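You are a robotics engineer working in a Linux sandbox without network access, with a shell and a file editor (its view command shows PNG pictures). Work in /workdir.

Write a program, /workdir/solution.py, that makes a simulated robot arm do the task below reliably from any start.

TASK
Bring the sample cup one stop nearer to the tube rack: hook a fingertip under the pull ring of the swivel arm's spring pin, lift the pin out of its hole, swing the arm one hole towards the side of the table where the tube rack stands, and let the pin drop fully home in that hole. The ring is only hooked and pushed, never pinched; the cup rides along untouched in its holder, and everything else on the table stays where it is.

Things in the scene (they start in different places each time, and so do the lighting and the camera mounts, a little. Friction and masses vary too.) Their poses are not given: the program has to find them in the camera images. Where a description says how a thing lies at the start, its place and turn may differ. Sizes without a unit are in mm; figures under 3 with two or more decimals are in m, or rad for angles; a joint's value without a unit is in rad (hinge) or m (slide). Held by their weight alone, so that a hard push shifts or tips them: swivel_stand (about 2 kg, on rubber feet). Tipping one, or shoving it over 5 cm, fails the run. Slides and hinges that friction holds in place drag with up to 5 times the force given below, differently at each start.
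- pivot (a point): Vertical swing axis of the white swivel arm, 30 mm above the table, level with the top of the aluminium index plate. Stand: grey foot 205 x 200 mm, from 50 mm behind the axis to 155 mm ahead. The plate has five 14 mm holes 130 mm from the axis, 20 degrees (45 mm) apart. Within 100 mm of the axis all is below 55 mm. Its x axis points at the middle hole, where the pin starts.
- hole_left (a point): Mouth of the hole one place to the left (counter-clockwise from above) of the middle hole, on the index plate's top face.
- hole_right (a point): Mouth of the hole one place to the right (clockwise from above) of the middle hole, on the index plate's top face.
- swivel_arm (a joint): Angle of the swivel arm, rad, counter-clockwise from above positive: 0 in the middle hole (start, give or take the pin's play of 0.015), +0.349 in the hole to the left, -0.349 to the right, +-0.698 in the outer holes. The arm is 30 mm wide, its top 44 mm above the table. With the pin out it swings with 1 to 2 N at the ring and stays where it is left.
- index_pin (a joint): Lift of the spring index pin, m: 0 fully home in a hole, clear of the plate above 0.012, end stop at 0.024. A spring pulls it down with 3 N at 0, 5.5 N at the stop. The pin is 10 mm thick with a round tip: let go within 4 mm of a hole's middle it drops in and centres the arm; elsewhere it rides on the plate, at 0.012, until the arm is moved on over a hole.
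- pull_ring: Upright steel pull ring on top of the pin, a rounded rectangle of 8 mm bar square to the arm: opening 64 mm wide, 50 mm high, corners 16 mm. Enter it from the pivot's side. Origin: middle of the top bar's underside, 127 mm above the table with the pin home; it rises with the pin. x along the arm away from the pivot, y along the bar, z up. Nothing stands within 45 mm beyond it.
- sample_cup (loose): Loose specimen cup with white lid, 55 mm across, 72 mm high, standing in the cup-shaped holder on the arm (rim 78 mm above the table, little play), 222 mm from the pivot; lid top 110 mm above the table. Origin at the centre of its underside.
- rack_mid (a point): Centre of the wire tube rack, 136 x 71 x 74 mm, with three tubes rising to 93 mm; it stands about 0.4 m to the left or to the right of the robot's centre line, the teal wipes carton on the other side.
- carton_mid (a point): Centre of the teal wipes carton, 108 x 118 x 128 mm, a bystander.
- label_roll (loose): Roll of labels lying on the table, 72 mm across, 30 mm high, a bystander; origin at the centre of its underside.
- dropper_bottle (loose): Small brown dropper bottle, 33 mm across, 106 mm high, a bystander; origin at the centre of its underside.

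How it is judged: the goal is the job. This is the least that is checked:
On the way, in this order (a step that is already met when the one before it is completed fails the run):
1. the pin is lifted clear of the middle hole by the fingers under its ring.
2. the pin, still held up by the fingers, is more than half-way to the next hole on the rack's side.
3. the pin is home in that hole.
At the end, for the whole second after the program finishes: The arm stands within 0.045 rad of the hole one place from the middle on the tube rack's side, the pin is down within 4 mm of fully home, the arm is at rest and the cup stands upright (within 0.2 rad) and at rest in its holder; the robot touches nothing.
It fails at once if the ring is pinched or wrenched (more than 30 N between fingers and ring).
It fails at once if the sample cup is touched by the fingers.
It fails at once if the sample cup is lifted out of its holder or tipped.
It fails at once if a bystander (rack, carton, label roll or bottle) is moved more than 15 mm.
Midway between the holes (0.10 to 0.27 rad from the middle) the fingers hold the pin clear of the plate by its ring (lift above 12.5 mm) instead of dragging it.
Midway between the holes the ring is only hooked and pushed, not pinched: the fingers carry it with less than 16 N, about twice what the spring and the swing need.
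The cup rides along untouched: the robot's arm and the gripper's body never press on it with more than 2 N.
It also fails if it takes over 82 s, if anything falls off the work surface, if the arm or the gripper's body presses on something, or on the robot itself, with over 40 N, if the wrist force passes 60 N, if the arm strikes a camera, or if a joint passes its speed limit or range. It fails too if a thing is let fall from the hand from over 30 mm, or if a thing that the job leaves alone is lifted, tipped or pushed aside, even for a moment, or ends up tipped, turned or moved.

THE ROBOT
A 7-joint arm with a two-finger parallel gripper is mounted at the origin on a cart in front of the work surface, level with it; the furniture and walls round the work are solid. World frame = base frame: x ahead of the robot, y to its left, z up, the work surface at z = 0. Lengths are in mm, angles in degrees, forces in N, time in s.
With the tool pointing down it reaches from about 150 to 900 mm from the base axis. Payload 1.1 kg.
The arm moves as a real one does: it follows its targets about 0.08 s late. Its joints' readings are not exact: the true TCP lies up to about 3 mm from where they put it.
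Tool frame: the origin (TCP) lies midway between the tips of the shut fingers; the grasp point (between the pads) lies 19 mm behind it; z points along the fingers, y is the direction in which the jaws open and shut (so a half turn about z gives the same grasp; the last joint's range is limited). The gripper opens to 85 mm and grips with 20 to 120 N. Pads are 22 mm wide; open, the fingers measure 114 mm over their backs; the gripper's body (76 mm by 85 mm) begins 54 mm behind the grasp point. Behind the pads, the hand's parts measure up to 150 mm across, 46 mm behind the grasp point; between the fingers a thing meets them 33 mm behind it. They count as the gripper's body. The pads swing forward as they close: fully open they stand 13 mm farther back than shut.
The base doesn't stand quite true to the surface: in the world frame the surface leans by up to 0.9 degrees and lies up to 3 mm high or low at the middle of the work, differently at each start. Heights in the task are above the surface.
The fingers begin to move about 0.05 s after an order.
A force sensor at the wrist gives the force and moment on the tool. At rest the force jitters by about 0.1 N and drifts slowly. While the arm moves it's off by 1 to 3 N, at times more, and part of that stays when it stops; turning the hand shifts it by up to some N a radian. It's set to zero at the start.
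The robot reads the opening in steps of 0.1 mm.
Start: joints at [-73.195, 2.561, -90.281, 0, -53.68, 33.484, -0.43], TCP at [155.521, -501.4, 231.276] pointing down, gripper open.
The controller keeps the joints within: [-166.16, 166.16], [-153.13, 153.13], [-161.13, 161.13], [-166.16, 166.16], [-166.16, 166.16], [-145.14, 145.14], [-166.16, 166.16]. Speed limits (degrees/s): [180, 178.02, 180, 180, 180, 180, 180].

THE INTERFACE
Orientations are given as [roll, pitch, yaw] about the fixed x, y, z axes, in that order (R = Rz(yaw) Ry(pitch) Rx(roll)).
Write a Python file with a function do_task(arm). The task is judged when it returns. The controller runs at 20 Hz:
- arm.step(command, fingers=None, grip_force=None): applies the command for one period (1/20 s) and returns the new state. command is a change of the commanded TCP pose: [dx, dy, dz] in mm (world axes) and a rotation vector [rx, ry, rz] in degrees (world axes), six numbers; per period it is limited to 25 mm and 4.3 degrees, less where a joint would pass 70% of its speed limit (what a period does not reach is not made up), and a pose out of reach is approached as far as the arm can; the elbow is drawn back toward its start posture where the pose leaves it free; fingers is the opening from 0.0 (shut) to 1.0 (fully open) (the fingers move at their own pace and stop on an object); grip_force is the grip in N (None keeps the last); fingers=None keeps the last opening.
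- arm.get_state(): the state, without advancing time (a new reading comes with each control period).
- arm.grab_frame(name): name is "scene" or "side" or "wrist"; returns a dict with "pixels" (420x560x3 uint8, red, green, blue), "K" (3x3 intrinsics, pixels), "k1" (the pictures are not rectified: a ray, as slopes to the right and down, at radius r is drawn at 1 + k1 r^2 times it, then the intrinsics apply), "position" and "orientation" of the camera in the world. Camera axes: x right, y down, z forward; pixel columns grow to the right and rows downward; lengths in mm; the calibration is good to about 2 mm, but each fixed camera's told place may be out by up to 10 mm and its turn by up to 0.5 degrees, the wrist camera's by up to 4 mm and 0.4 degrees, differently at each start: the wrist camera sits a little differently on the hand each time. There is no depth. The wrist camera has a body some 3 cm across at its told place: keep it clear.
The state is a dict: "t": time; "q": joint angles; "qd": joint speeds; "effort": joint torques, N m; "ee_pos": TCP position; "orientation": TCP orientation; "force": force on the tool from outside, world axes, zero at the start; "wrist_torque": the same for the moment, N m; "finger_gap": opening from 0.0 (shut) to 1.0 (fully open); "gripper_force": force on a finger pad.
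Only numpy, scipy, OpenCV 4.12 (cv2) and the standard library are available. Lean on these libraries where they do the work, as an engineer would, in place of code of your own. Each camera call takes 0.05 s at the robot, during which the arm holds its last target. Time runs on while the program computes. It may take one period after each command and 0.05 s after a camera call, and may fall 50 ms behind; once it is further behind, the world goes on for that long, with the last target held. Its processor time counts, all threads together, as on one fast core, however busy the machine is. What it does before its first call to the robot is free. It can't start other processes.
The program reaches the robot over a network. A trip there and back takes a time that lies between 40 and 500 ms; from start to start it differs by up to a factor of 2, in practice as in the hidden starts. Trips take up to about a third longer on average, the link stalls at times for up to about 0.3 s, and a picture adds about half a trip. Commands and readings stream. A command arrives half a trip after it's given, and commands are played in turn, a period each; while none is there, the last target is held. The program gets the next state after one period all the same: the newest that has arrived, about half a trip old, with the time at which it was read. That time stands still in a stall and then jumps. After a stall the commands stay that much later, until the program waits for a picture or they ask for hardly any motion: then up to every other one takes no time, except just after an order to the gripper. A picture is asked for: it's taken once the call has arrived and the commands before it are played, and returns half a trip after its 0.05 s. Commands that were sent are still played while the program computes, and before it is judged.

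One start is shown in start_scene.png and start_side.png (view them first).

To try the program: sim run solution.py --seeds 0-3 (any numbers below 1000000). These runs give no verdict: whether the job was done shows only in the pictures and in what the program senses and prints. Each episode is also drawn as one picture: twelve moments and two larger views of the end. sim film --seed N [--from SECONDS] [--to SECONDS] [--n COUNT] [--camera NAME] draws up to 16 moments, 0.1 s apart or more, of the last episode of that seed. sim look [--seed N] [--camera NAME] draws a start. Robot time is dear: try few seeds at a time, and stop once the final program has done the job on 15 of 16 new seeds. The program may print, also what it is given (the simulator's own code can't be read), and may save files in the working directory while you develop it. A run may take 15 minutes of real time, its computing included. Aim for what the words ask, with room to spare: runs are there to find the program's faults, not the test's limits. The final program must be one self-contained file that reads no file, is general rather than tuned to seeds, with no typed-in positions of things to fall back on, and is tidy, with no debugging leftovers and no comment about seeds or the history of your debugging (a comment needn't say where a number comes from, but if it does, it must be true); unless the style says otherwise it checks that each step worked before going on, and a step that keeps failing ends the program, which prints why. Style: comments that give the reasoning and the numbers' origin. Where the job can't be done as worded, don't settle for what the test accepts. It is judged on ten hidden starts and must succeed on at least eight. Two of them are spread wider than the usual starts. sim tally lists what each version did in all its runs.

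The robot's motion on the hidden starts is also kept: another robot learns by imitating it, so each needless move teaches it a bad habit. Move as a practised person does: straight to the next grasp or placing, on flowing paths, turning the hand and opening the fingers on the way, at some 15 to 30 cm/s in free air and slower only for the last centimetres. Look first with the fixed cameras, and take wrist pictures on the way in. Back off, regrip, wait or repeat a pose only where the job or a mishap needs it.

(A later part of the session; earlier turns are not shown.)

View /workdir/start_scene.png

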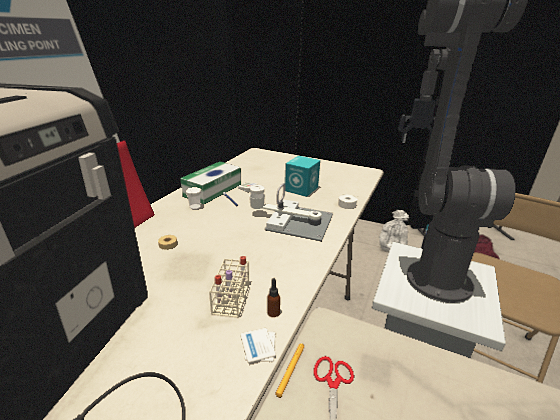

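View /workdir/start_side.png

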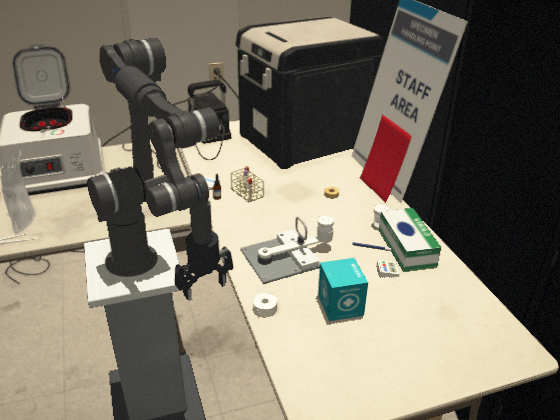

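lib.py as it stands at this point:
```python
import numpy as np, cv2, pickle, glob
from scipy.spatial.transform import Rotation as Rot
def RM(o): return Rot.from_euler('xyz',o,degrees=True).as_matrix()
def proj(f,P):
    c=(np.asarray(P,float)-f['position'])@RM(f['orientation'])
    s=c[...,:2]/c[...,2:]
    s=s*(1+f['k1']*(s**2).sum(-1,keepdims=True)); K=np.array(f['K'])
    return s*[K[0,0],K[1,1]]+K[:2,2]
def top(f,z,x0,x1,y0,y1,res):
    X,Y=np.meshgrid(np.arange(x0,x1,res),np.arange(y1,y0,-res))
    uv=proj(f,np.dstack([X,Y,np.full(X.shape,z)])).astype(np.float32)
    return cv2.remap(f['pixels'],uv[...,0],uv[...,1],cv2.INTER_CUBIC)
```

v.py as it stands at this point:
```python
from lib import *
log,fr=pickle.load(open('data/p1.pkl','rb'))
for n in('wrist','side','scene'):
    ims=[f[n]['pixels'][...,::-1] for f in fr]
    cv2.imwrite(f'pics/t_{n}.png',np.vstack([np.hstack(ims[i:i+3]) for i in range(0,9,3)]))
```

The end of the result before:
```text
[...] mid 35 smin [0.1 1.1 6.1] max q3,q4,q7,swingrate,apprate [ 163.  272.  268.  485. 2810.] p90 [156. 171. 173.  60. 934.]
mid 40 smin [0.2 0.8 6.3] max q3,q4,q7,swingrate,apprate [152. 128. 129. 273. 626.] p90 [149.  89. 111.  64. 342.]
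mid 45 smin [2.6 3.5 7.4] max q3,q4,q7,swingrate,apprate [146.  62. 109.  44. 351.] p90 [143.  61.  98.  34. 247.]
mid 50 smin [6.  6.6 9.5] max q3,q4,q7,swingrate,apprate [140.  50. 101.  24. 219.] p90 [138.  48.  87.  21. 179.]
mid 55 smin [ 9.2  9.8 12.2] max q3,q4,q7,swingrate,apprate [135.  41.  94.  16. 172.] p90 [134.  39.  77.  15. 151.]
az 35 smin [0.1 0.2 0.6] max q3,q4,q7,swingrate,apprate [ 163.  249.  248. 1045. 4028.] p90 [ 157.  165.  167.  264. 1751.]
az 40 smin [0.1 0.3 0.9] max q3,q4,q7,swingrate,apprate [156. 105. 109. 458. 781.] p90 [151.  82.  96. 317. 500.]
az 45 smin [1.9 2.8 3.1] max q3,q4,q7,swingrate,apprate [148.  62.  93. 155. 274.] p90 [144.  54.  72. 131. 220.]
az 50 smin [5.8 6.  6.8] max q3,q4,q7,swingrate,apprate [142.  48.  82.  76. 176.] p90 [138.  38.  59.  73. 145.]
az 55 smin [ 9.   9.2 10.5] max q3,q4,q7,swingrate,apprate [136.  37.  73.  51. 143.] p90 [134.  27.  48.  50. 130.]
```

```bash
cd /workdir; cat > v.py <<'E'
from lib import *
log,fr=pickle.load(open('data/p1.pkl','rb'))
def crop(i,x,y,w,h,k): return cv2.resize(fr[i]['wrist']['pixels'][y:y+h,x:x+w,::-1],None,fx=k,fy=k,interpolation=cv2.INTER_CUBIC)
a=np.hstack([crop(0,150,20,300,300,3),crop(1,150,0,300,300,3)]);b=np.hstack([crop(3,150,20,300,300,3),crop(6,230,170,225,225,4)])
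im=np.vstack([a,b]);cv2.imwrite('pics/t.png',(255*(im/255)**.75).astype(np.uint8))
E
python3 v.py
```

View /workdir/pics/t.png

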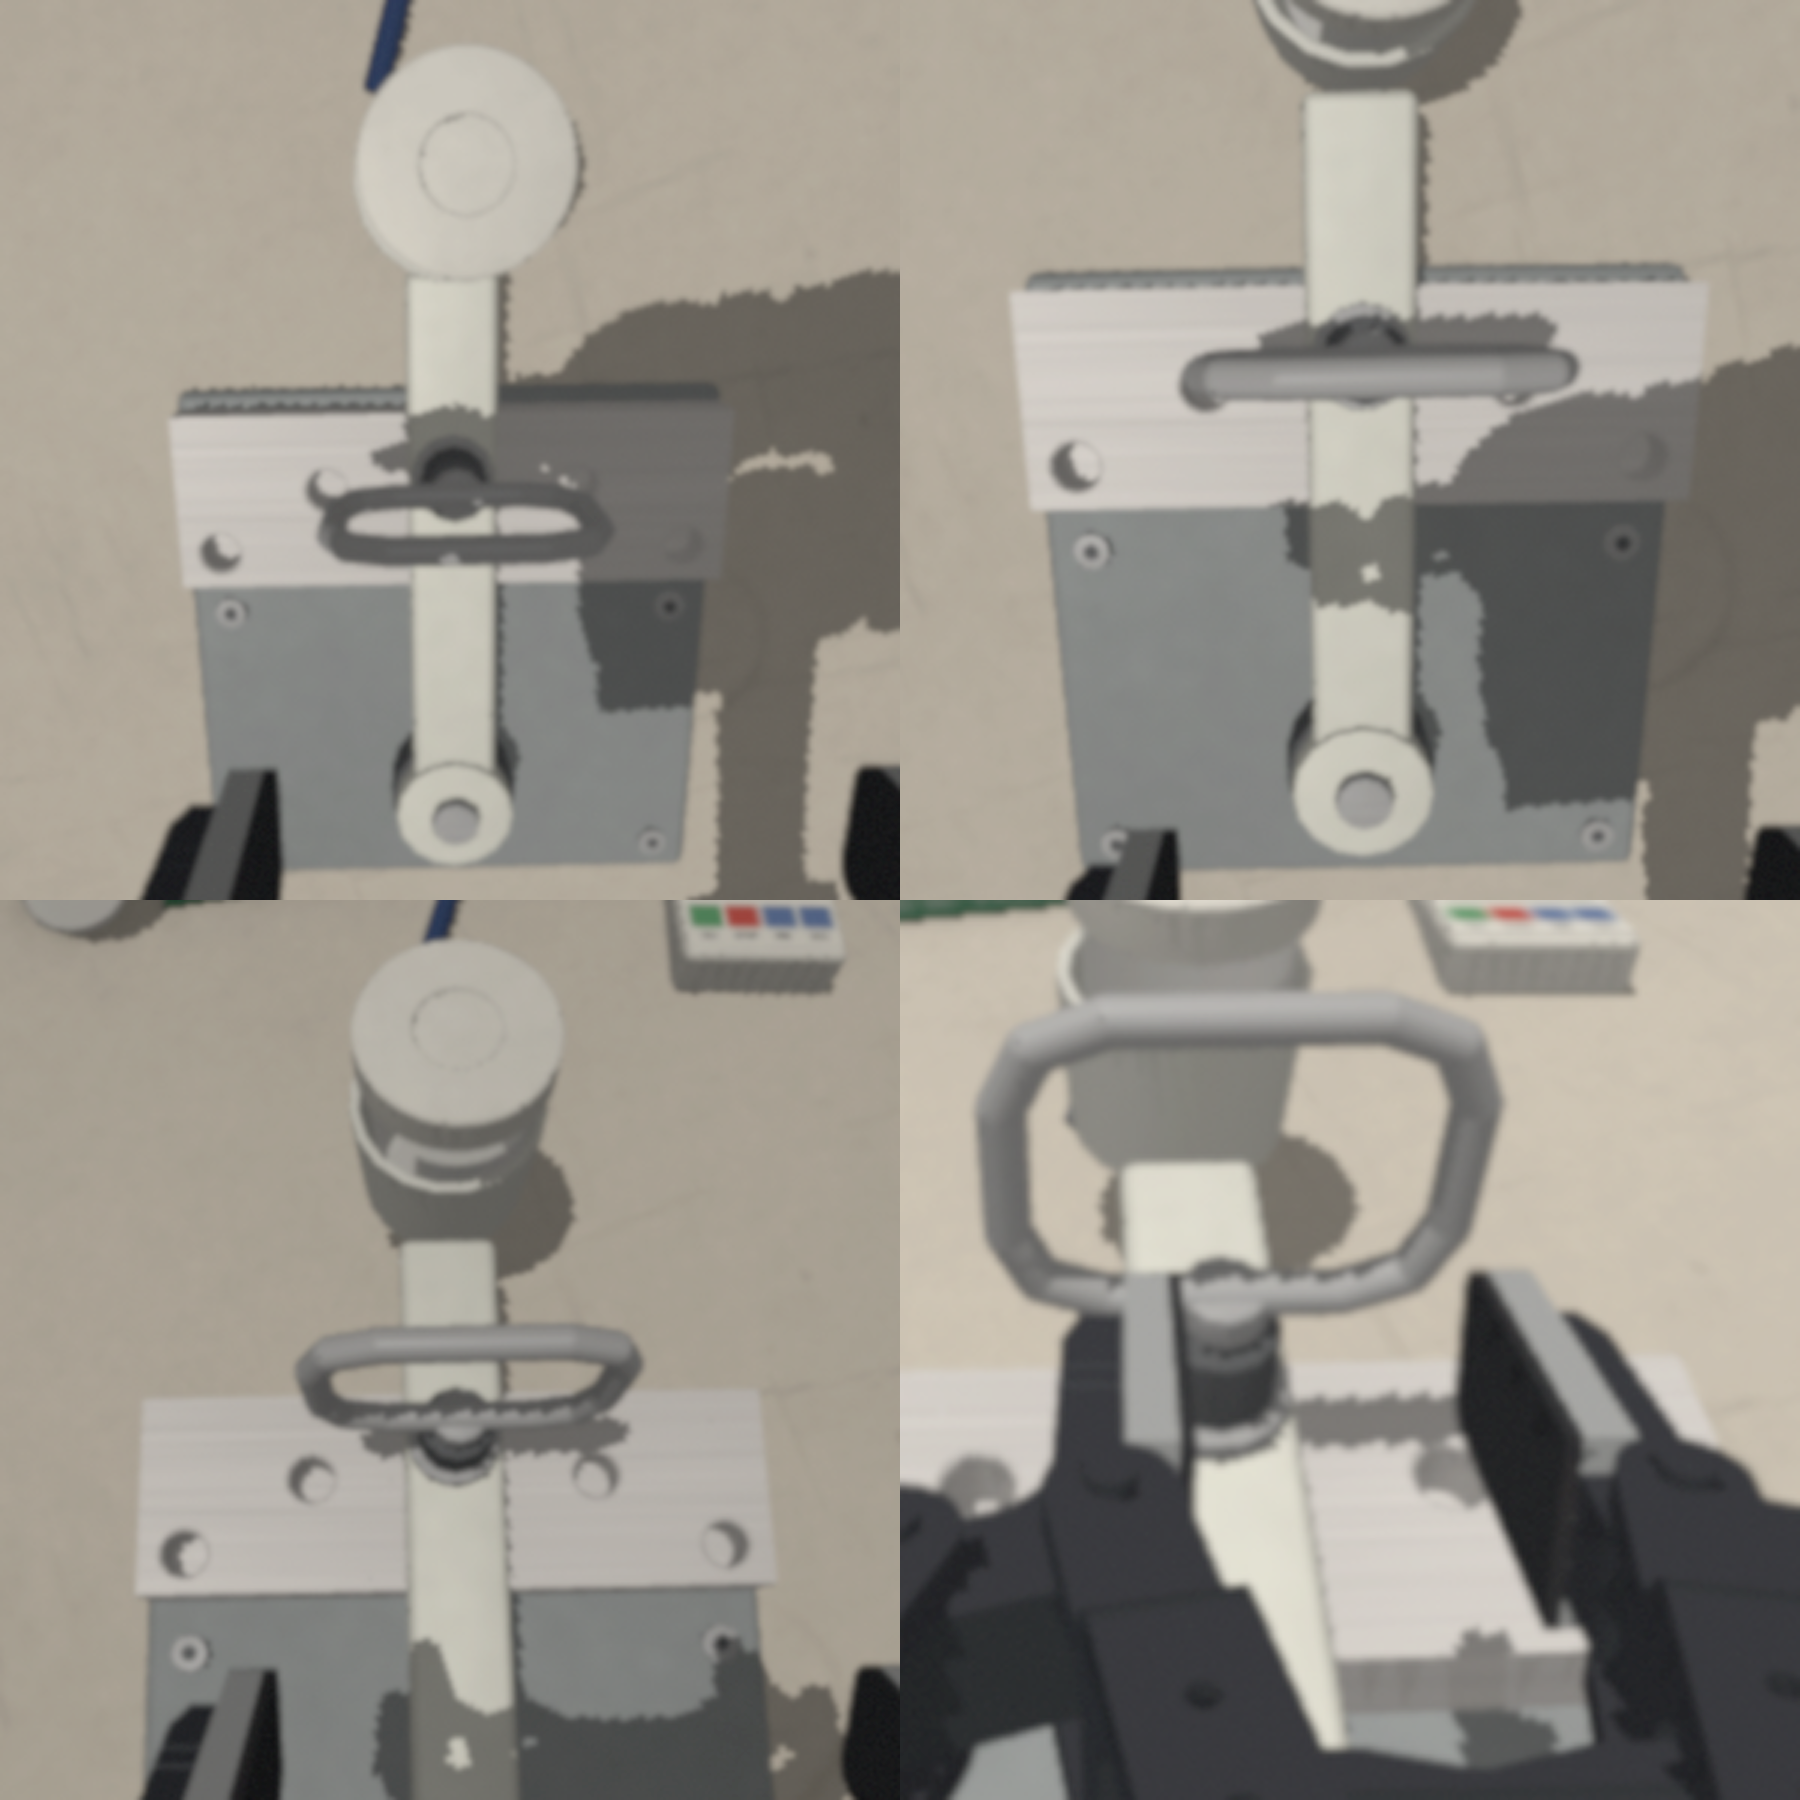

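```bash
cd /workdir; cat > ba.py <<'E'
from lib import *
from scipy.optimize import least_squares
np.set_printoptions(suppress=True,precision=2,linewidth=160)
log,fr=pickle.load(open('data/p1.pkl','rb'))
off={0:(150,20,3,0,0),1:(150,0,3,900,0),3:(150,20,3,0,900),6:(230,170,4,900,900)}
obs={0:dict(pfl=(168,419),pfr=(733,408),pnl=(184,589),pnr=(720,579),h2=(221,552),hm2=(684,543),fr=(680,861),hub=(455,814),ffl=(178,392),ffr=(719,383),lid=(467,163)),
1:dict(pfl=(1009,292),pfr=(1708,282),pnl=(1031,511),pnr=(1688,499),h2=(1076,466),hm2=(1642,455),fr=(1631,860),hub=(1363,792),ffl=(1026,274),ffr=(1687,263)),
3:dict(pfl=(143,1400),pfr=(759,1389),pnl=(136,1594),pnr=(776,1581),h2=(184,1554),h1=(312,1480),hm1=(596,1476),hm2=(725,1544),lid=(457,1031)),
6:dict(pfr=(1682,1356),r1=(1102,1020),r2=(1398,1016),r3=(1003,1108),r4=(1476,1102),r5=(1030,1050),r6=(1461,1044),r7=(1008,1235),r8=(1449,1228),r9=(1040,1277),r10=(1412,1270))}
def pts(d):
    pf,pn,pw,fz,hz=d;h=lambda k:(130*np.cos(k*.349),130*np.sin(k*.349),30)
    return dict(pfl=(pf,pw,30),pfr=(pf,-pw,30),pnl=(pn,pw,30),pnr=(pn,-pw,30),h2=h(2),h1=h(1),hm1=h(-1),hm2=h(-2),fr=(-50,-100,fz),ffl=(155,100,fz/2),ffr=(155,-100,fz/2),hub=(0,0,hz),lid=(222,0,110),
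      r1=(130,16,131),r2=(130,-16,131),r3=(130,36,111),r4=(130,-36,111),r5=(130,30.1,125.1),r6=(130,-30.1,125.1),r7=(130,36,93),r8=(130,-36,93),r9=(130,30.1,78.9),r10=(130,-30.1,78.9))
def cam(x,i):
    f=dict(fr[i]['wrist']);R=RM(f['orientation']);f['position']=f['position']+R@x[11:14];f['orientation']=(Rot.from_matrix(R)*Rot.from_rotvec(x[14:17],degrees=True)).as_euler('xyz',degrees=True);return f
def px(i,v):
    o=off[i];return (np.array(v)-o[3:]+.5)/o[2]-.5+o[:2]
def res(x,pr=0):
    P=pts(x[6:11]);r=[]
    for i in obs:
        for k,v in obs[i].items():
            e=proj(cam(x,i),x[:3]+RM(x[3:6])@P[k])-px(i,v);r+=list(e*(.1 if k[0]=='r' or k=='lid' else 1))
            if pr:print(i,k,e)
    return np.r_[r,x[11:14]/10,x[14:17]]
r=least_squares(res,[490,-90,0,0,0,-17,150,86,98,10,50,0,0,0,0,0,0]);x=r.x;print(x);res(x,1)
f=cam(x,6);R=RM(x[3:6]);o=R.T@(f['position']-x[:3])
def ray(f,uv):
    s=(uv-f['K'][:2,2])/f['K'][0,0];s=s/(1+f['k1']*s@s);return RM(f['orientation'])@np.r_[s,1]
for k,v in obs[6].items():
    d=R.T@ray(f,px(6,v));print(k,o+d*(130-o[0])/d[0])
for i in range(9):
    s=fr[i]['s'];f=fr[i]['wrist'];Rt=RM(s['orientation']);print(Rt.T@(f['position']-s['ee_pos']),Rot.from_matrix(Rt.T@RM(f['orientation'])).as_euler('xyz',degrees=True))
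s=fr[6]['s'];f=cam(x,6);Rt=RM(s['orientation']);o=Rt.T@(f['position']-s['ee_pos']);print(o)
for v in[(1124,1276),(1181,1275),(1470,1271),(1530,1270),(1124,1442),(1640,1436),(1064,1335),(1085,1315),(1050,1470)]:
    d=Rt.T@ray(f,px(6,v));print(v,o+d*(11-o[0])/d[0],o+d*(7-o[0])/d[0])
E
python3 ba.py
```

```text
[492.8  -84.46   1.68   0.31  -0.49 -15.46 148.89  87.04  98.13   7.11  46.07   0.2   -2.89   1.06   0.11  -0.46  -0.58]
0 pfl [-0.3  -0.15]
0 pfr [0.31 0.16]
0 pnl [-0.29 -0.73]
0 pnr [ 0.04 -0.33]
0 h2 [-0.34  0.47]
0 hm2 [-0.47  0.9 ]
0 fr [0.88 0.11]
0 hub [-0.36  0.08]
0 ffl [-0.09 -0.55]
0 ffr [-0.25 -0.8 ]
0 lid [-2.8   2.09]
1 pfl [0.06 0.47]
1 pfr [ 0.31 -0.55]
1 pnl [ 0.2  -0.28]
1 pnr [ 0.12 -0.08]
1 h2 [0.04 0.4 ]
1 hm2 [0.42 0.73]
1 fr [ 0.45 -0.04]
1 hub [-0.13 -0.04]
1 ffl [ 0.23 -0.11]
1 ffr [-1.04 -0.58]
3 pfl [ 0.41 -0.06]
3 pfr [-0.55  0.69]
3 pnl [0.08 0.12]
3 pnr [-0.45  1.15]
3 h2 [ 0.27 -0.34]
3 h1 [-0.14 -0.18]
3 hm1 [-0.26 -0.25]
3 hm2 [-0.13  0.24]
3 lid [0.08 1.  ]
6 pfr [ 0.42 -0.59]
6 r1 [13.45  0.13]
6 r2 [-5.22  1.16]
6 r3 [4.33 4.26]
6 r4 [2.74 5.45]
6 r5 [6.96 0.68]
6 r6 [1.25 2.14]
6 r7 [ 3.95 -6.63]
6 r8 [ 4.16 -5.46]
6 r9 [ 5.36 -2.36]
6 r10 [ 1.04 -1.22]
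pfr [130.   -84.03  53.38]
r1 [130.    23.71 131.09]
r2 [130.   -18.92 131.84]
r3 [130.    38.5  114.45]
r4 [130.   -33.43 115.46]
r5 [130.    34.14 125.61]
r6 [130.   -29.06 126.71]
r7 [130.    38.77  86.85]
r8 [130.   -34.15  87.91]
r9 [130.    33.75  76.57]
r10 [130.   -29.58  77.68]
[  79.02  -20.88 -143.34] [-17.91  -0.02  89.96]
[  78.92  -20.86 -143.28] [-17.93  -0.02  89.97]
[  79.31  -20.78 -143.8 ] [-17.85  -0.01  89.97]
[  78.95  -21.31 -143.51] [-17.85  -0.02  89.88]
[  79.11  -20.83 -143.24] [-17.93   0.02  89.93]
[  78.63  -21.17 -143.31] [-17.95  -0.05  89.91]
[  79.28  -20.26 -143.12] [-17.89   0.06  90.  ]
[  76.63  -21.83 -143.31] [-18.09  -0.13  90.02]
[  78.82  -21.08 -143.28] [-17.97  -0.07  89.95]
[  81.7   -20.05 -141.23]
(1124, 1276) [ 11.   -21.2   -3.69] [  7.   -21.27   4.09]
(1181, 1275) [ 11.   -14.55  -3.28] [  7.   -14.24   4.52]
(1470, 1271) [11.   19.68 -1.59] [ 7.   21.93  6.31]
(1530, 1270) [11.   26.91 -1.21] [ 7.   29.57  6.71]
(1124, 1442) [ 11.   -20.81 -36.96] [  7.   -20.85 -31.06]
(1640, 1436) [ 11.    27.71 -35.37] [  7.    30.41 -29.39]
(1064, 1335) [ 11.   -27.44 -17.46] [  7.   -27.86 -10.46]
(1085, 1315) [ 11.   -25.38 -13.06] [  7.   -25.68  -5.81]
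(1050, 1470) [ 11.   -27.38 -41.41] [  7.   -27.79 -35.76]
```

```bash
cd /workdir; cat > vis.py <<'E'
"""Move the swivel arm one hole towards the tube rack by the pull ring of its spring pin.

The fixed cameras give the rack's side and the stand's rough place.  One wrist picture on the
way in gives the ring's place relative to the fingertips.  The shut fingers then go through the
ring from the pivot's side, lift it, carry it along its arc, lower it and leave.  The wrist force
confirms the hook, and a last wrist picture confirms that the pin is home in the right hole.

Units: mm, N, s and rad.  "Task" marks a number from the task's description.
"""
from dataclasses import dataclass

import cv2
import numpy as np
from scipy.ndimage import map_coordinates
from scipy.optimize import least_squares
from scipy.spatial.transform import Rotation

# ---- The stand.  Its frame: origin on the table under the pivot, x towards the middle hole.
PIN_RADIUS = 130.0                      # task: pivot to pin
HOLE_STEP = np.radians(20)              # task
HOLE_SIZE = 14.0                        # task
FOOT = (-50.0, 155.0, 100.0, 8.0)       # x from, x to, half width (task); top (from pictures)
PLATE = (87.0, 149.0, 98.0, 30.0)       # outline measured in wrist pictures; top from the task
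SWIVEL = (-20.0, 190.0, 15.0, 44.0)     # ends estimated from pictures; the rest from the task
CUP = (195.0, 249.0, 27.0, 110.0)       # task
BAR_RADIUS = 4.0                        # task
BAR_HEIGHT = 127.0 + BAR_RADIUS         # task: centre line of the ring's top bar, pin home
UP = np.array([0.0, 0.0, 1.0])


class Failure(Exception):
    """A step did not work and the program cannot go on."""


def turn(angle):
    """Matrix of a turn about the vertical."""
    c, s = np.cos(angle), np.sin(angle)
    return np.array([[c, -s, 0.0], [s, c, 0.0], [0.0, 0.0, 1.0]])


class View:
    """A picture with its camera model."""

    def __init__(self, frame):
        self.pixels = np.asarray(frame["pixels"])
        K = np.asarray(frame["K"], float)
        self.focal, self.centre, self.k1 = np.diag(K)[:2], K[:2, 2], frame["k1"]
        self.position = np.array(frame["position"], float)
        self.axes = Rotation.from_euler("xyz", frame["orientation"], degrees=True).as_matrix()

    def project(self, points):
        local = (points - self.position) @ self.axes
        slope = local[..., :2] / local[..., 2:]
        return slope * (1 + self.k1 * (slope ** 2).sum(-1, keepdims=True)) * self.focal + self.centre

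    def from_above(self, xs, ys, height):
        """The picture redrawn on a level plane; columns follow xs and rows follow ys."""
        x, y = np.meshgrid(xs, ys)
        uv = self.project(np.dstack([x, y, np.full(x.shape, height)])).astype(np.float32)
        return cv2.remap(self.pixels, uv, None, cv2.INTER_LINEAR)


# ---------------------------------------------------------------- fixed cameras

CELL = 5.0      # a fixed camera's pixel covers about this much of the table


def rack_side(views):
    """+1 if the rack stands on the left, -1 if on the right.

    The wire rack is mostly air, but the teal carton always stands opposite it (task) and is the
    only large thing of that hue, so the teal area on each half of the table decides.
    """
    xs, ys = np.arange(250, 800, CELL), np.arange(-650, 650, CELL)
    area = {1: 0.0, -1: 0.0}
    for view in views:
        hsv = cv2.cvtColor(view.from_above(xs, ys, 64.0), cv2.COLOR_RGB2HSV)    # carton's mid height
        teal = cv2.inRange(hsv, (80, 70, 50), (100, 255, 255))
        teal = cv2.morphologyEx(teal, cv2.MORPH_OPEN, np.ones((3, 3), np.uint8))
        for side in area:
            area[side] += np.count_nonzero(teal[side * ys > 150]) * CELL ** 2
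    carton = max(area, key=area.get)
    if area[carton] < max(108 * 118 / 2, 2 * area[-carton]):     # half of its smallest face
        raise Failure("cannot tell on which side the carton, and so the rack, stands")
    return -carton


def stand_template(yaw, lean, half):
    """The stand's brightness (table = 1) as View.from_above shows it, centred on the foot.

    `lean` is how far a point is displaced in that drawing per mm of its height.
    """
    image = np.ones((2 * half + 1, 2 * half + 1), np.float32)
    middle = (FOOT[0] + FOOT[1]) / 2
    # Box, its underside's height, and rough brightness of its walls and of its top.
    for (x0, x1, w, top), bottom, wall, face in (
            (FOOT, 0, 0.4, 0.6), (PLATE, FOOT[3], 0.6, 0.9), (SWIVEL, 32, 0.65, 1.05), (CUP, 32, 0.7, 1.0)):
        outline = np.array([[x0, -w], [x1, -w], [x1, w], [x0, w]]) - [middle, 0]
        outline = outline @ turn(yaw)[:2, :2].T
        low, high = (np.int32(16 * ((outline + lean * z) / CELL + half)) for z in (bottom, top))
        cv2.fillConvexPoly(image, cv2.convexHull(np.vstack([low, high])), wall, shift=4)
        cv2.fillConvexPoly(image, high, face, shift=4)
    return cv2.GaussianBlur(image, (0, 0), 0.8)


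def find_stand(views):
    """Rough pivot (x, y) and yaw of the stand, by matching its template over the table's middle."""
    half = 28                                   # cells: the foot at any yaw and some table round it
    xs, ys = np.arange(250, 850, CELL), np.arange(-420, 420, CELL)
    yaws = np.radians(np.arange(-51, 52, 3))
    scores = []
    for view in views:
        grey = cv2.cvtColor(view.from_above(xs, ys, 0.0), cv2.COLOR_RGB2GRAY).astype(np.float32)
        # Nothing on the stand is much darker than its foot: black things must not outweigh it.
        grey = np.maximum(grey, 0.45 * np.median(grey))
        lean = ([xs.mean(), ys.mean()] - view.position[:2]) / view.position[2]
        scores.append([cv2.matchTemplate(grey, stand_template(yaw, lean, half), cv2.TM_CCOEFF_NORMED)
                       for yaw in yaws])
    # The cameras' told poses are out by enough to move their peaks some 25 mm each.
    slack = 5
    kernel = np.ones((2 * slack + 1,) * 2, np.uint8)
    joint = np.mean([[cv2.dilate(s, kernel) for s in per_yaw] for per_yaw in scores], axis=0)
    k, row, col = np.unravel_index(joint.argmax(), joint.shape)
    if joint.max() < 0.4:
        raise Failure("the fixed cameras do not show the swivel stand")
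    r0, c0 = max(row - slack, 0), max(col - slack, 0)
    peaks = [cv2.minMaxLoc(s[k][r0:row + slack + 1, c0:col + slack + 1])[3] for s in scores]
    centre = np.array([xs[c0 + half], ys[r0 + half]]) + CELL * np.mean(peaks, axis=0)
    DBG['coarse'] = (joint.max(), peaks) #DBG
    return centre - turn(yaws[k])[:2, 0] * (FOOT[0] + FOOT[1]) / 2, yaws[k]

DBG = {} #DBG
E
cat > t1.py <<'E'
from vis import *
import pickle,glob,time
ims=[]
for f in sorted(glob.glob('data/p0*')):
    d=pickle.load(open(f,'rb'));v=[View(d[n]) for n in('scene','side')]
    t=time.process_time();s=rack_side(v);p,y=find_stand(v);print(f,s,p.round(),np.degrees(y).round(),DBG,round(time.process_time()-t,3))
    ims.append(cv2.resize(d['wrist']['pixels'][250:330,190:270,::-1],None,fx=3,fy=3))
cv2.imwrite('pics/t.png',np.vstack([np.hstack(ims[:7]),np.hstack(ims[7:])]))
E
python3 t1.py
```

```text
data/p0_105129.pkl 1 [499.  99.] -15.0 {'coarse': (np.float32(0.67250186), [(10, 8), (8, 10)])} 0.053
data/p0_113987.pkl 1 [444. -11.] 15.0 {'coarse': (np.float32(0.7743701), [(10, 10), (10, 5)])} 0.03
data/p0_114035.pkl 1 [475. -82.] -6.0 {'coarse': (np.float32(0.7597536), [(9, 5), (10, 10)])} 0.03
data/p0_69442.pkl 1 [436.  16.] -9.0 {'coarse': (np.float32(0.7021807), [(9, 9), (10, 10)])} 0.03
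data/p0_71659.pkl -1 [447. -79.] -15.0 {'coarse': (np.float32(0.7205202), [(9, 9), (10, 10)])} 0.029
data/p0_79293.pkl 1 [418.  77.] 9.0 {'coarse': (np.float32(0.714222), [(10, 10), (8, 8)])} 0.03
data/p0_81095.pkl -1 [422.  -4.] -15.0 {'coarse': (np.float32(0.67967945), [(7, 10), (10, 9)])} 0.031
data/p0_81563.pkl -1 [ 409. -142.] -12.0 {'coarse': (np.float32(0.73728687), [(10, 5), (10, 10)])} 0.032
data/p0_84552.pkl -1 [458.   7.] 3.0 {'coarse': (np.float32(0.7564552), [(10, 10), (10, 6)])} 0.03
data/p0_88741.pkl -1 [421. -16.] 9.0 {'coarse': (np.float32(0.76523936), [(10, 9), (9, 10)])} 0.032
data/p0_88802.pkl -1 [480. -84.] -18.0 {'coarse': (np.float32(0.7197223), [(10, 8), (10, 10)])} 0.029
data/p0_96429.pkl -1 [471. 116.] -9.0 {'coarse': (np.float32(0.6465295), [(10, 7), (9, 10)])} 0.031
data/p0_97622.pkl 1 [448. -17.] -9.0 {'coarse': (np.float32(0.7760425), [(10, 6), (8, 10)])} 0.035
data/p0_98228.pkl -1 [481. 118.] -9.0 {'coarse': (np.float32(0.671983), [(10, 8), (7, 10)])} 0.035
```

```bash
cd /workdir; cat > mot.py <<'E'

# ---------------------------------------------------------------- motion

PERIOD = 0.05
# The fingers point this far below the horizontal.  Flatter would hook better, but from about
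# 40 degrees down the folded arm's forearm lines up with the hand and its roll joints flip.
DIP = np.radians(48)


def hand_axes(yaw):
    """Tool axes with the fingers dipping towards `yaw`, the jaws level and the camera on top."""
    c, s = np.cos(DIP), np.sin(DIP)
    return turn(yaw) @ np.array([[s, 0.0, c], [0.0, -1.0, 0.0], [c, 0.0, -s]])


def axes_of(state):
    return Rotation.from_euler("xyz", state["orientation"], degrees=True).as_matrix()


class Hand:
    """Streams smooth paths to the arm and keeps the commanded pose and the readings."""

    def __init__(self, arm):
        self.arm = arm
        self.states = [arm.get_state()]
        self.position = np.array(self.states[0]["ee_pos"], float)
        self.axes = axes_of(self.states[0])

    def send(self, position, axes):
        rotation = Rotation.from_matrix(axes @ self.axes.T).as_rotvec(degrees=True)
        self.states.append(self.arm.step(np.r_[position - self.position, rotation], fingers=0.0))
        self.position, self.axes = position, axes

    def move(self, points, speeds, axes=None, blend=0.3):
        """Pass through `points` without stopping, each leg at its speed, turning to `axes`.

        Averaging the path over `blend` seconds rounds its corners and eases its ends.
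        """
        points = np.vstack([self.position, *points])
        times = np.r_[0, np.cumsum(np.linalg.norm(np.diff(points, axis=0), axis=1) / speeds + 1e-6)]
        window = np.hanning(round(blend / PERIOD) + 2)[1:-1]
        ticks = PERIOD * np.arange(2 - len(window), np.ceil(times[-1] / PERIOD) + len(window))
        path = np.column_stack([np.convolve(np.interp(ticks, times, column), window / window.sum(), "valid")
                                for column in np.c_[points, times / times[-1]].T])
        start = self.axes
        rotation = Rotation.from_matrix((start if axes is None else axes) @ start.T).as_rotvec()
        for *position, share in path:
            self.send(np.array(position), Rotation.from_rotvec(share * rotation).as_matrix() @ start)
E
cat vis.py mot.py > probe2.py; cat >> probe2.py <<'E'
import pickle
def do_task(arm):
    h=Hand(arm);F=[arm.grab_frame(n) for n in('scene','side')];v=[View(f) for f in F]
    s=rack_side(v);p,y=find_stand(v)
    h.move([np.r_[p,0]+turn(y)@[65,s*2,145]],280,hand_axes(y+s*HOLE_STEP/2),0.7)
    f=arm.grab_frame('wrist');st=arm.get_state()
    f2=arm.grab_frame('wrist');st2=arm.get_state()
    print(s,p,y,st['t'],st['q'].round(),(st['ee_pos']-h.position).round(2),(st2['ee_pos']-h.position).round(2),(f2['position']-f['position']).round(2))
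    pickle.dump(dict(F=F,f=f,st=st,f2=f2,st2=st2,s=s,p=p,y=y,log=h.states),open('/workdir/data/p2_%d.pkl'%int(F[0]['position'][0]*1000),'wb'))
E
sim run probe2.py --seeds 0-8 | grep -v drawn;  cat > v.py <<'E'
from lib import *
ims=[pickle.load(open(f,'rb'))['f']['pixels'][...,::-1] for f in sorted(glob.glob('data/p2*'))]
cv2.imwrite(f'pics/t.png',np.vstack([np.hstack(ims[i:i+3]) for i in range(0,9,3)]))
ims=[cv2.resize(i[240:360,270:420],None,fx=4,fy=4,interpolation=cv2.INTER_CUBIC) for i in ims]
cv2.imwrite(f'pics/t2.png',np.vstack([np.hstack(ims[i:i+3]) for i in range(0,9,3)]))
E
python3 v.py
```

View /workdir/pics/t.png

View /workdir/pics/t2.png

```text
seed 0: ran (5.51 s)
  peaks (forces smoothed over 0.04 s; joint_speed as a share of its limit): {'wrist_N': 0.88, 'joint_speed': 0.34}
  printed:
    -1 [480.06953289 -83.7766078 ] -0.3141592653589793 3.7167 [   5.  -17. -132.  -40.  -33.    1.   61.] [ 0.52 -0.05  2.35] [ 0.12 -0.34  0.8 ] [ 0.13 -0.39 -2.71]
seed 1: ran (5.72 s)
  peaks (forces smoothed over 0.04 s; joint_speed as a share of its limit): {'wrist_N': 0.84, 'joint_speed': 0.22}
  printed:
    1 [444.28889412 -11.08799987] 0.2617993877991494 3.95 [ -26.  -21. -134.   45.  -43.    5.  -77.] [-0.24 -0.41  1.17] [-0.25 -0.44  0.34] [ 0.48 -0.38 -1.36]
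seed 2: ran (6.24 s)
  peaks (forces smoothed over 0.04 s; joint_speed as a share of its limit): {'wrist_N': 0.87, 'joint_speed': 0.39}
  printed:
    -1 [421.78889412  -3.91200013] -0.2617993877991494 4.2167 [  21.  -27. -139.  -43.  -37.    7.   72.] [ 0.17 -0.22  1.44] [ 0.1  -0.3   0.59] [ 0.45 -0.15 -1.92]
seed 3: ran (6.28 s)
  peaks (forces smoothed over 0.04 s; joint_speed as a share of its limit): {'wrist_N': 0.83, 'joint_speed': 0.3}
  printed:
    -1 [457.57194943   7.2523623 ] 0.05235987755982989 4.3 [  10.  -24. -136.  -24.  -35.   -5.   34.] [-0.15 -0.47  1.3 ] [-0.05 -0.6   0.55] [ 0.56  0.03 -1.19]
seed 4: ran (6.22 s)
  peaks (forces smoothed over 0.04 s; joint_speed as a share of its limit): {'wrist_N': 0.83, 'joint_speed': 0.3}
  printed:
    1 [499.28889412  98.58799987] -0.2617993877991494 4.4417 [  21.  -15. -131.  -36.  -31.   -1.   52.] [-0.23 -0.79  0.7 ] [ 0.07 -0.52  0.67] [ 0.59  0.34 -0.11]
seed 5: ran (6.69 s)
  peaks (forces smoothed over 0.04 s; joint_speed as a share of its limit): {'wrist_N': 1.37, 'joint_speed': 0.23}
  printed:
    1 [448.14636212 -16.78719059] -0.15707963267948966 4.575 [ -10.  -26. -136.   15.  -38.   -8.  -21.] [ 0.2  -0.92  1.22] [ 0.12 -0.4   0.71] [ 0.31  0.38 -0.71]
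seed 6: ran (6.37 s)
  peaks (forces smoothed over 0.04 s; joint_speed as a share of its limit): {'wrist_N': 0.8, 'joint_speed': 0.21}
  printed:
    1 [475.28760049 -82.01225568] -0.10471975511965978 4.3167 [ -25.  -19. -132.   36.  -36.   -2.  -53.] [ 0.19 -0.55  1.51] [ 0.05 -0.49  0.67] [ 0.23 -0.27 -2.2 ]
seed 7: ran (6.72 s)
  peaks (forces smoothed over 0.04 s; joint_speed as a share of its limit): {'wrist_N': 0.81, 'joint_speed': 0.27}
  printed:
    1 [435.64636212  15.71280941] -0.15707963267948966 4.6 [  -1.  -29. -137.    2.  -39.  -10.   -3.] [ 0.22 -0.65  1.37] [ 0.12 -0.39  0.72] [ 0.24 -0.04 -1.3 ]
seed 8: ran (6.24 s)
  peaks (forces smoothed over 0.04 s; joint_speed as a share of its limit): {'wrist_N': 2.31, 'joint_speed': 0.25}
  printed:
    1 [418.14636212  76.78719059] 0.15707963267948966 4.425 [  -5.  -30. -138.   27.  -41.   -6.  -41.] [ 0.75 -1.34  1.68] [ 0.48 -0.69  1.01] [ 0.05  0.27 -0.6 ]
9 run
```

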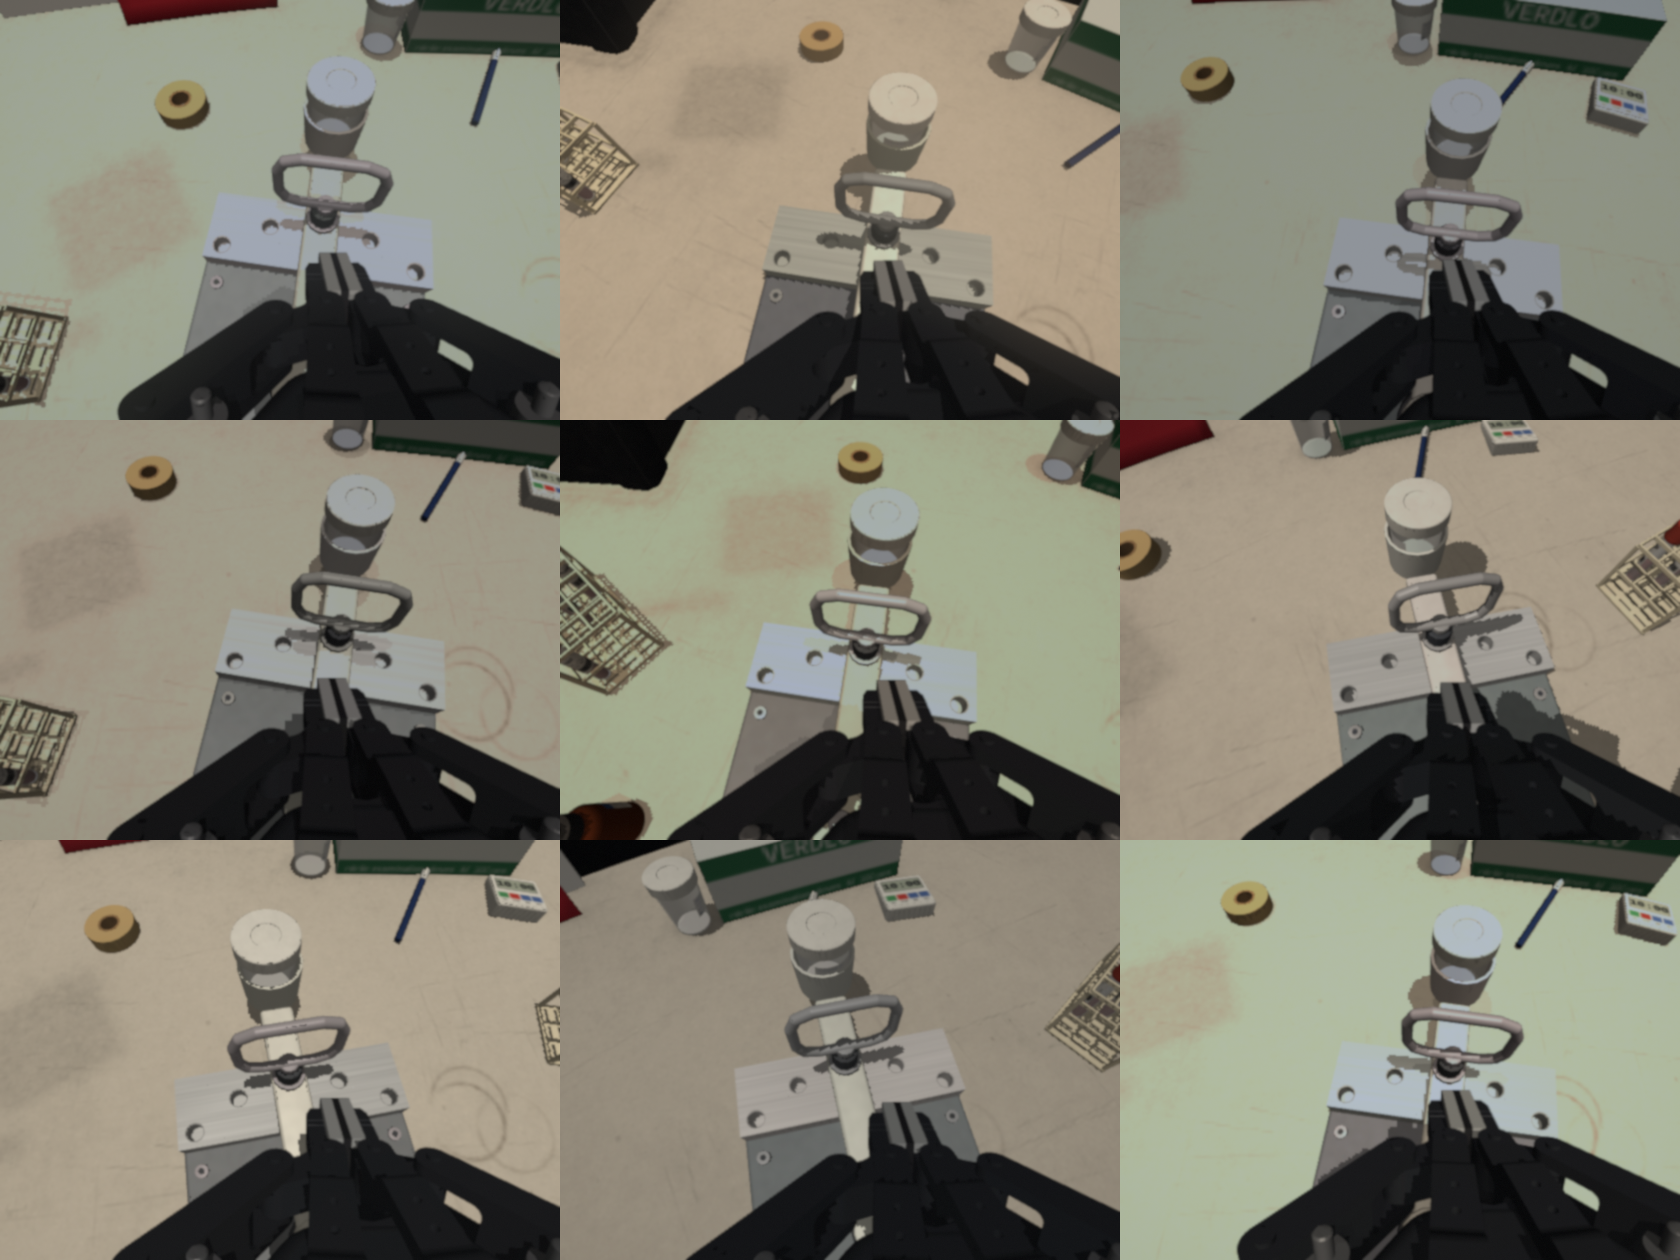

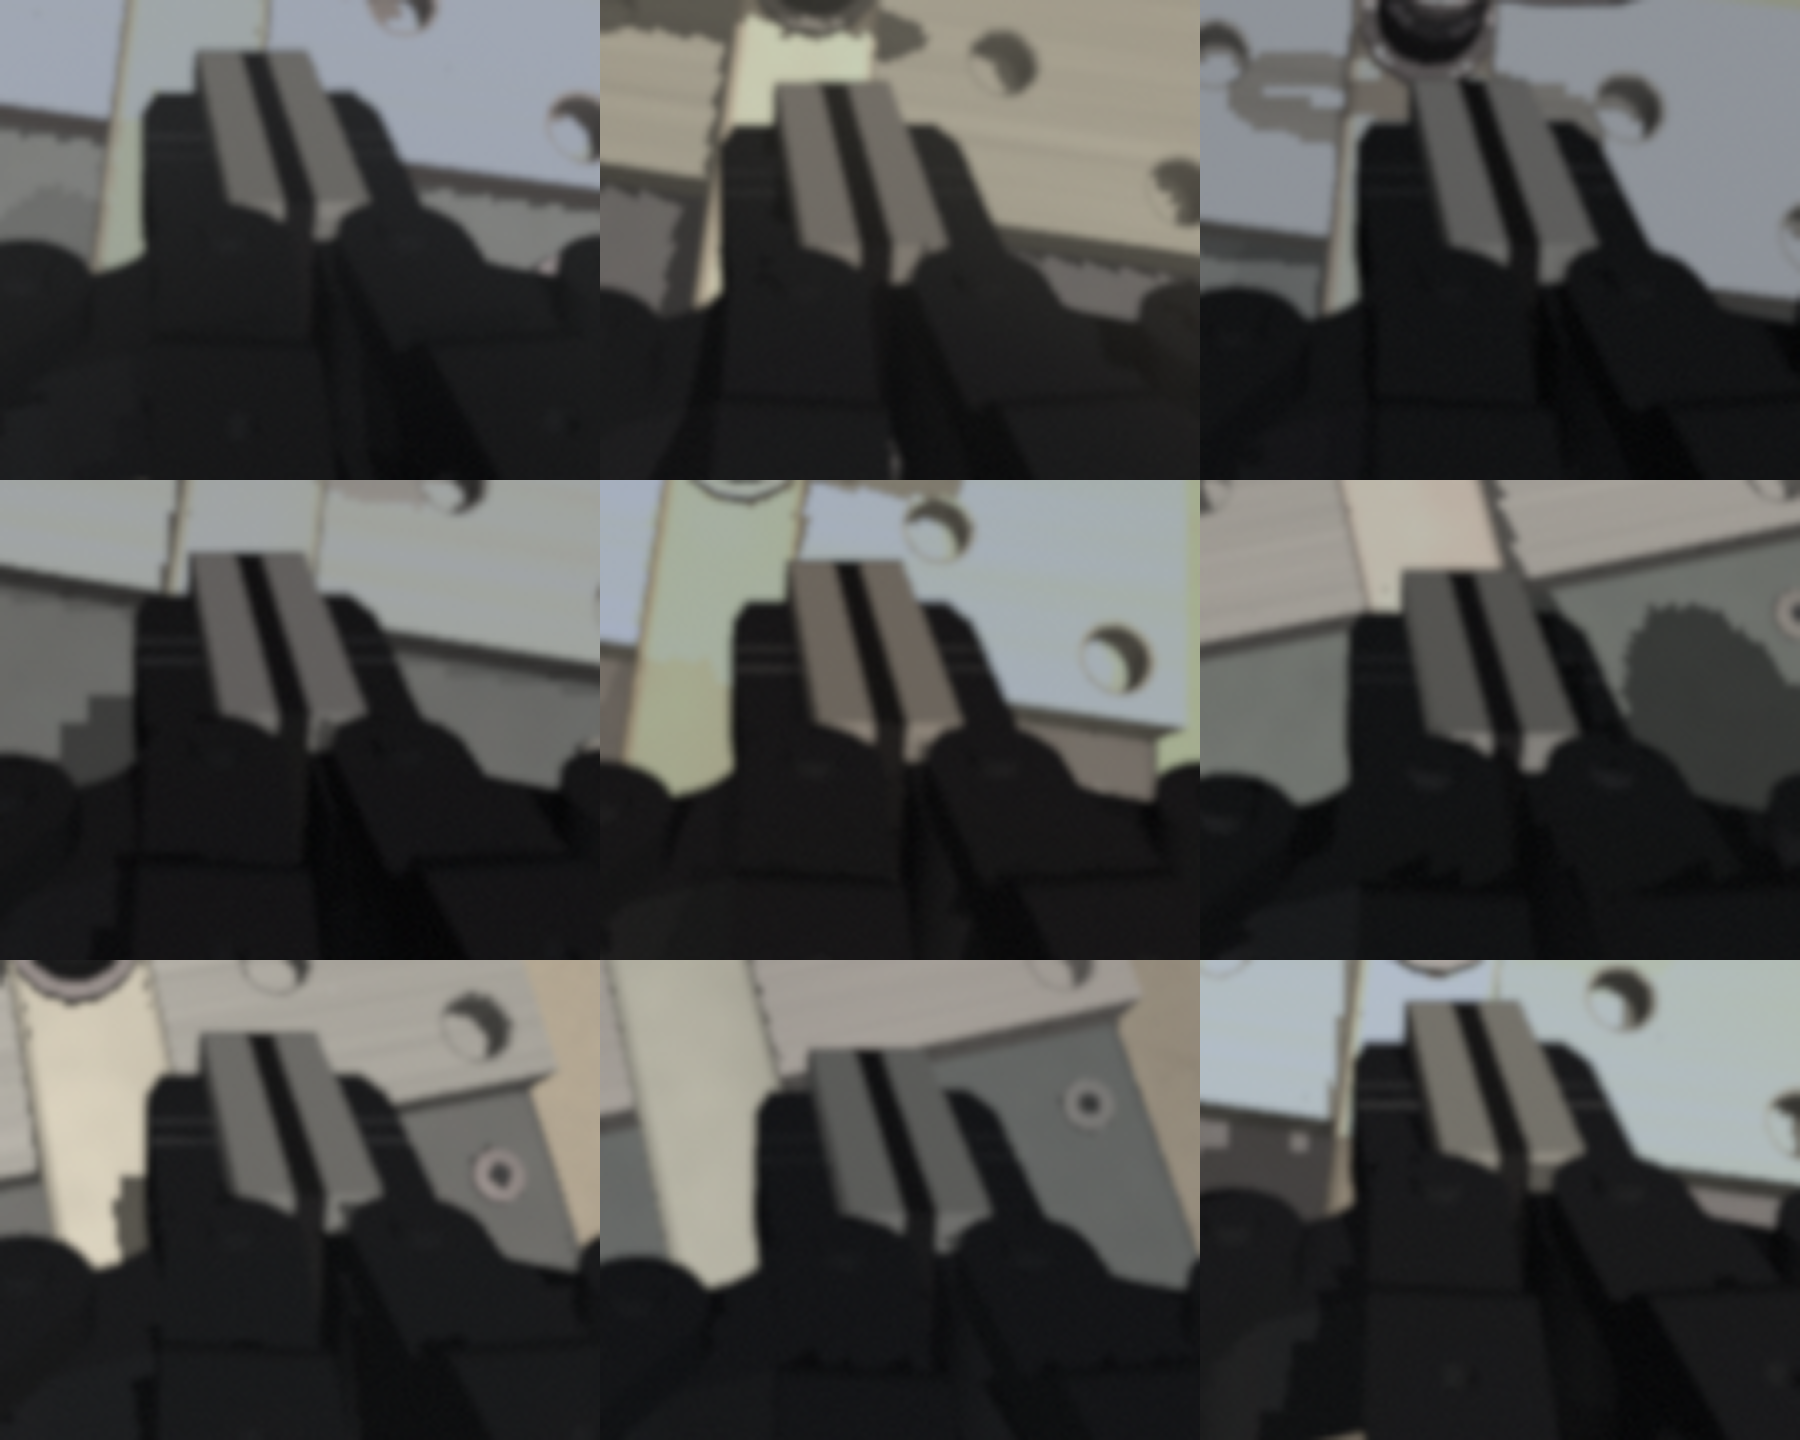

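```bash
cd /workdir; cat > v.py <<'E'
from lib import *
np.set_printoptions(suppress=True,precision=2,linewidth=160)
D=[pickle.load(open(f,'rb')) for f in sorted(glob.glob('data/p2*'))]
for d in D:
    s=d['st2'];f=d['f2'];Rt=RM(s['orientation']);print(Rt.T@(f['position']-s['ee_pos']),Rot.from_matrix(Rt.T@RM(f['orientation'])).as_euler('xyz',degrees=True),d['log'][1]['ee_pos'],d['log'][1]['orientation'],s['finger_gap'],s['gripper_force'])
# align on the pads and average
g=[cv2.cvtColor(d['f']['pixels'],cv2.COLOR_RGB2GRAY).astype(np.float32) for d in D]
T=g[3][268:312,312:366];o=np.array([cv2.minMaxLoc(cv2.matchTemplate(x[248:332,292:386],T,cv2.TM_CCOEFF_NORMED))[3] for x in g],float);o-=o.mean(0);print(o)
m=np.mean([cv2.warpAffine(x,np.float32([[1,0,-a],[0,1,-b]]),(560,420),borderMode=cv2.BORDER_REPLICATE) for x,(a,b) in zip(g,o)],0)
cv2.imwrite('pics/t.png',cv2.resize(np.clip(m[240:,110:]*1.7,0,255),None,fx=4,fy=4,interpolation=cv2.INTER_CUBIC))
E
python3 v.py
```

View /workdir/pics/t.png

```text
[  78.96  -20.75 -143.31] [-17.92  -0.01  89.98] [ 155.43 -501.01  230.58] [-180.      0.09  -72.77] 0.0 0.0
[  79.06  -20.92 -143.45] [-17.91  -0.01  89.95] [ 155.53 -501.34  230.99] [-180.      0.04  -72.77] 0.0 0.0
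[  79.    -20.87 -143.34] [-17.92  -0.02  89.96] [ 155.53 -501.35  230.99] [-180.      0.04  -72.77] 0.0 0.0
[  78.98  -20.74 -143.32] [-17.92  -0.01  89.98] [ 155.54 -501.34  231.  ] [-180.      0.04  -72.77] 0.0 0.0
[  79.13  -20.7  -143.5 ] [-17.89   0.    89.97] [ 155.53 -501.34  230.99] [-180.      0.04  -72.77] 0.0 0.0
[  79.1   -20.63 -143.3 ] [-17.92  -0.01  90.  ] [ 155.54 -501.34  231.  ] [-180.      0.04  -72.77] 0.0 0.0
[  78.99  -20.86 -143.37] [-17.92  -0.02  89.97] [ 155.44 -501.    230.58] [-179.99    0.09  -72.77] 0.0 0.0
[  79.17  -20.87 -143.56] [-17.9   -0.04  89.99] [ 155.53 -501.34  231.  ] [-180.      0.04  -72.77] 0.0 0.0
[  78.99  -20.81 -143.32] [-17.92  -0.01  89.97] [ 155.54 -501.34  231.  ] [-180.      0.04  -72.77] 0.0 0.0
[[-1.33 -6.44]
 [-6.33  2.56]
 [ 4.67  2.56]
 [-2.33 -0.44]
 [-3.33  1.56]
 [ 0.67  4.56]
 [ 1.67 -0.44]
 [ 3.67  4.56]
 [ 2.67 -8.44]]
[ WARN:0@0.542] global loadsave.cpp:1063 imwrite_ Unsupported depth image for selected encoder is fallbacked to CV_8U.
```

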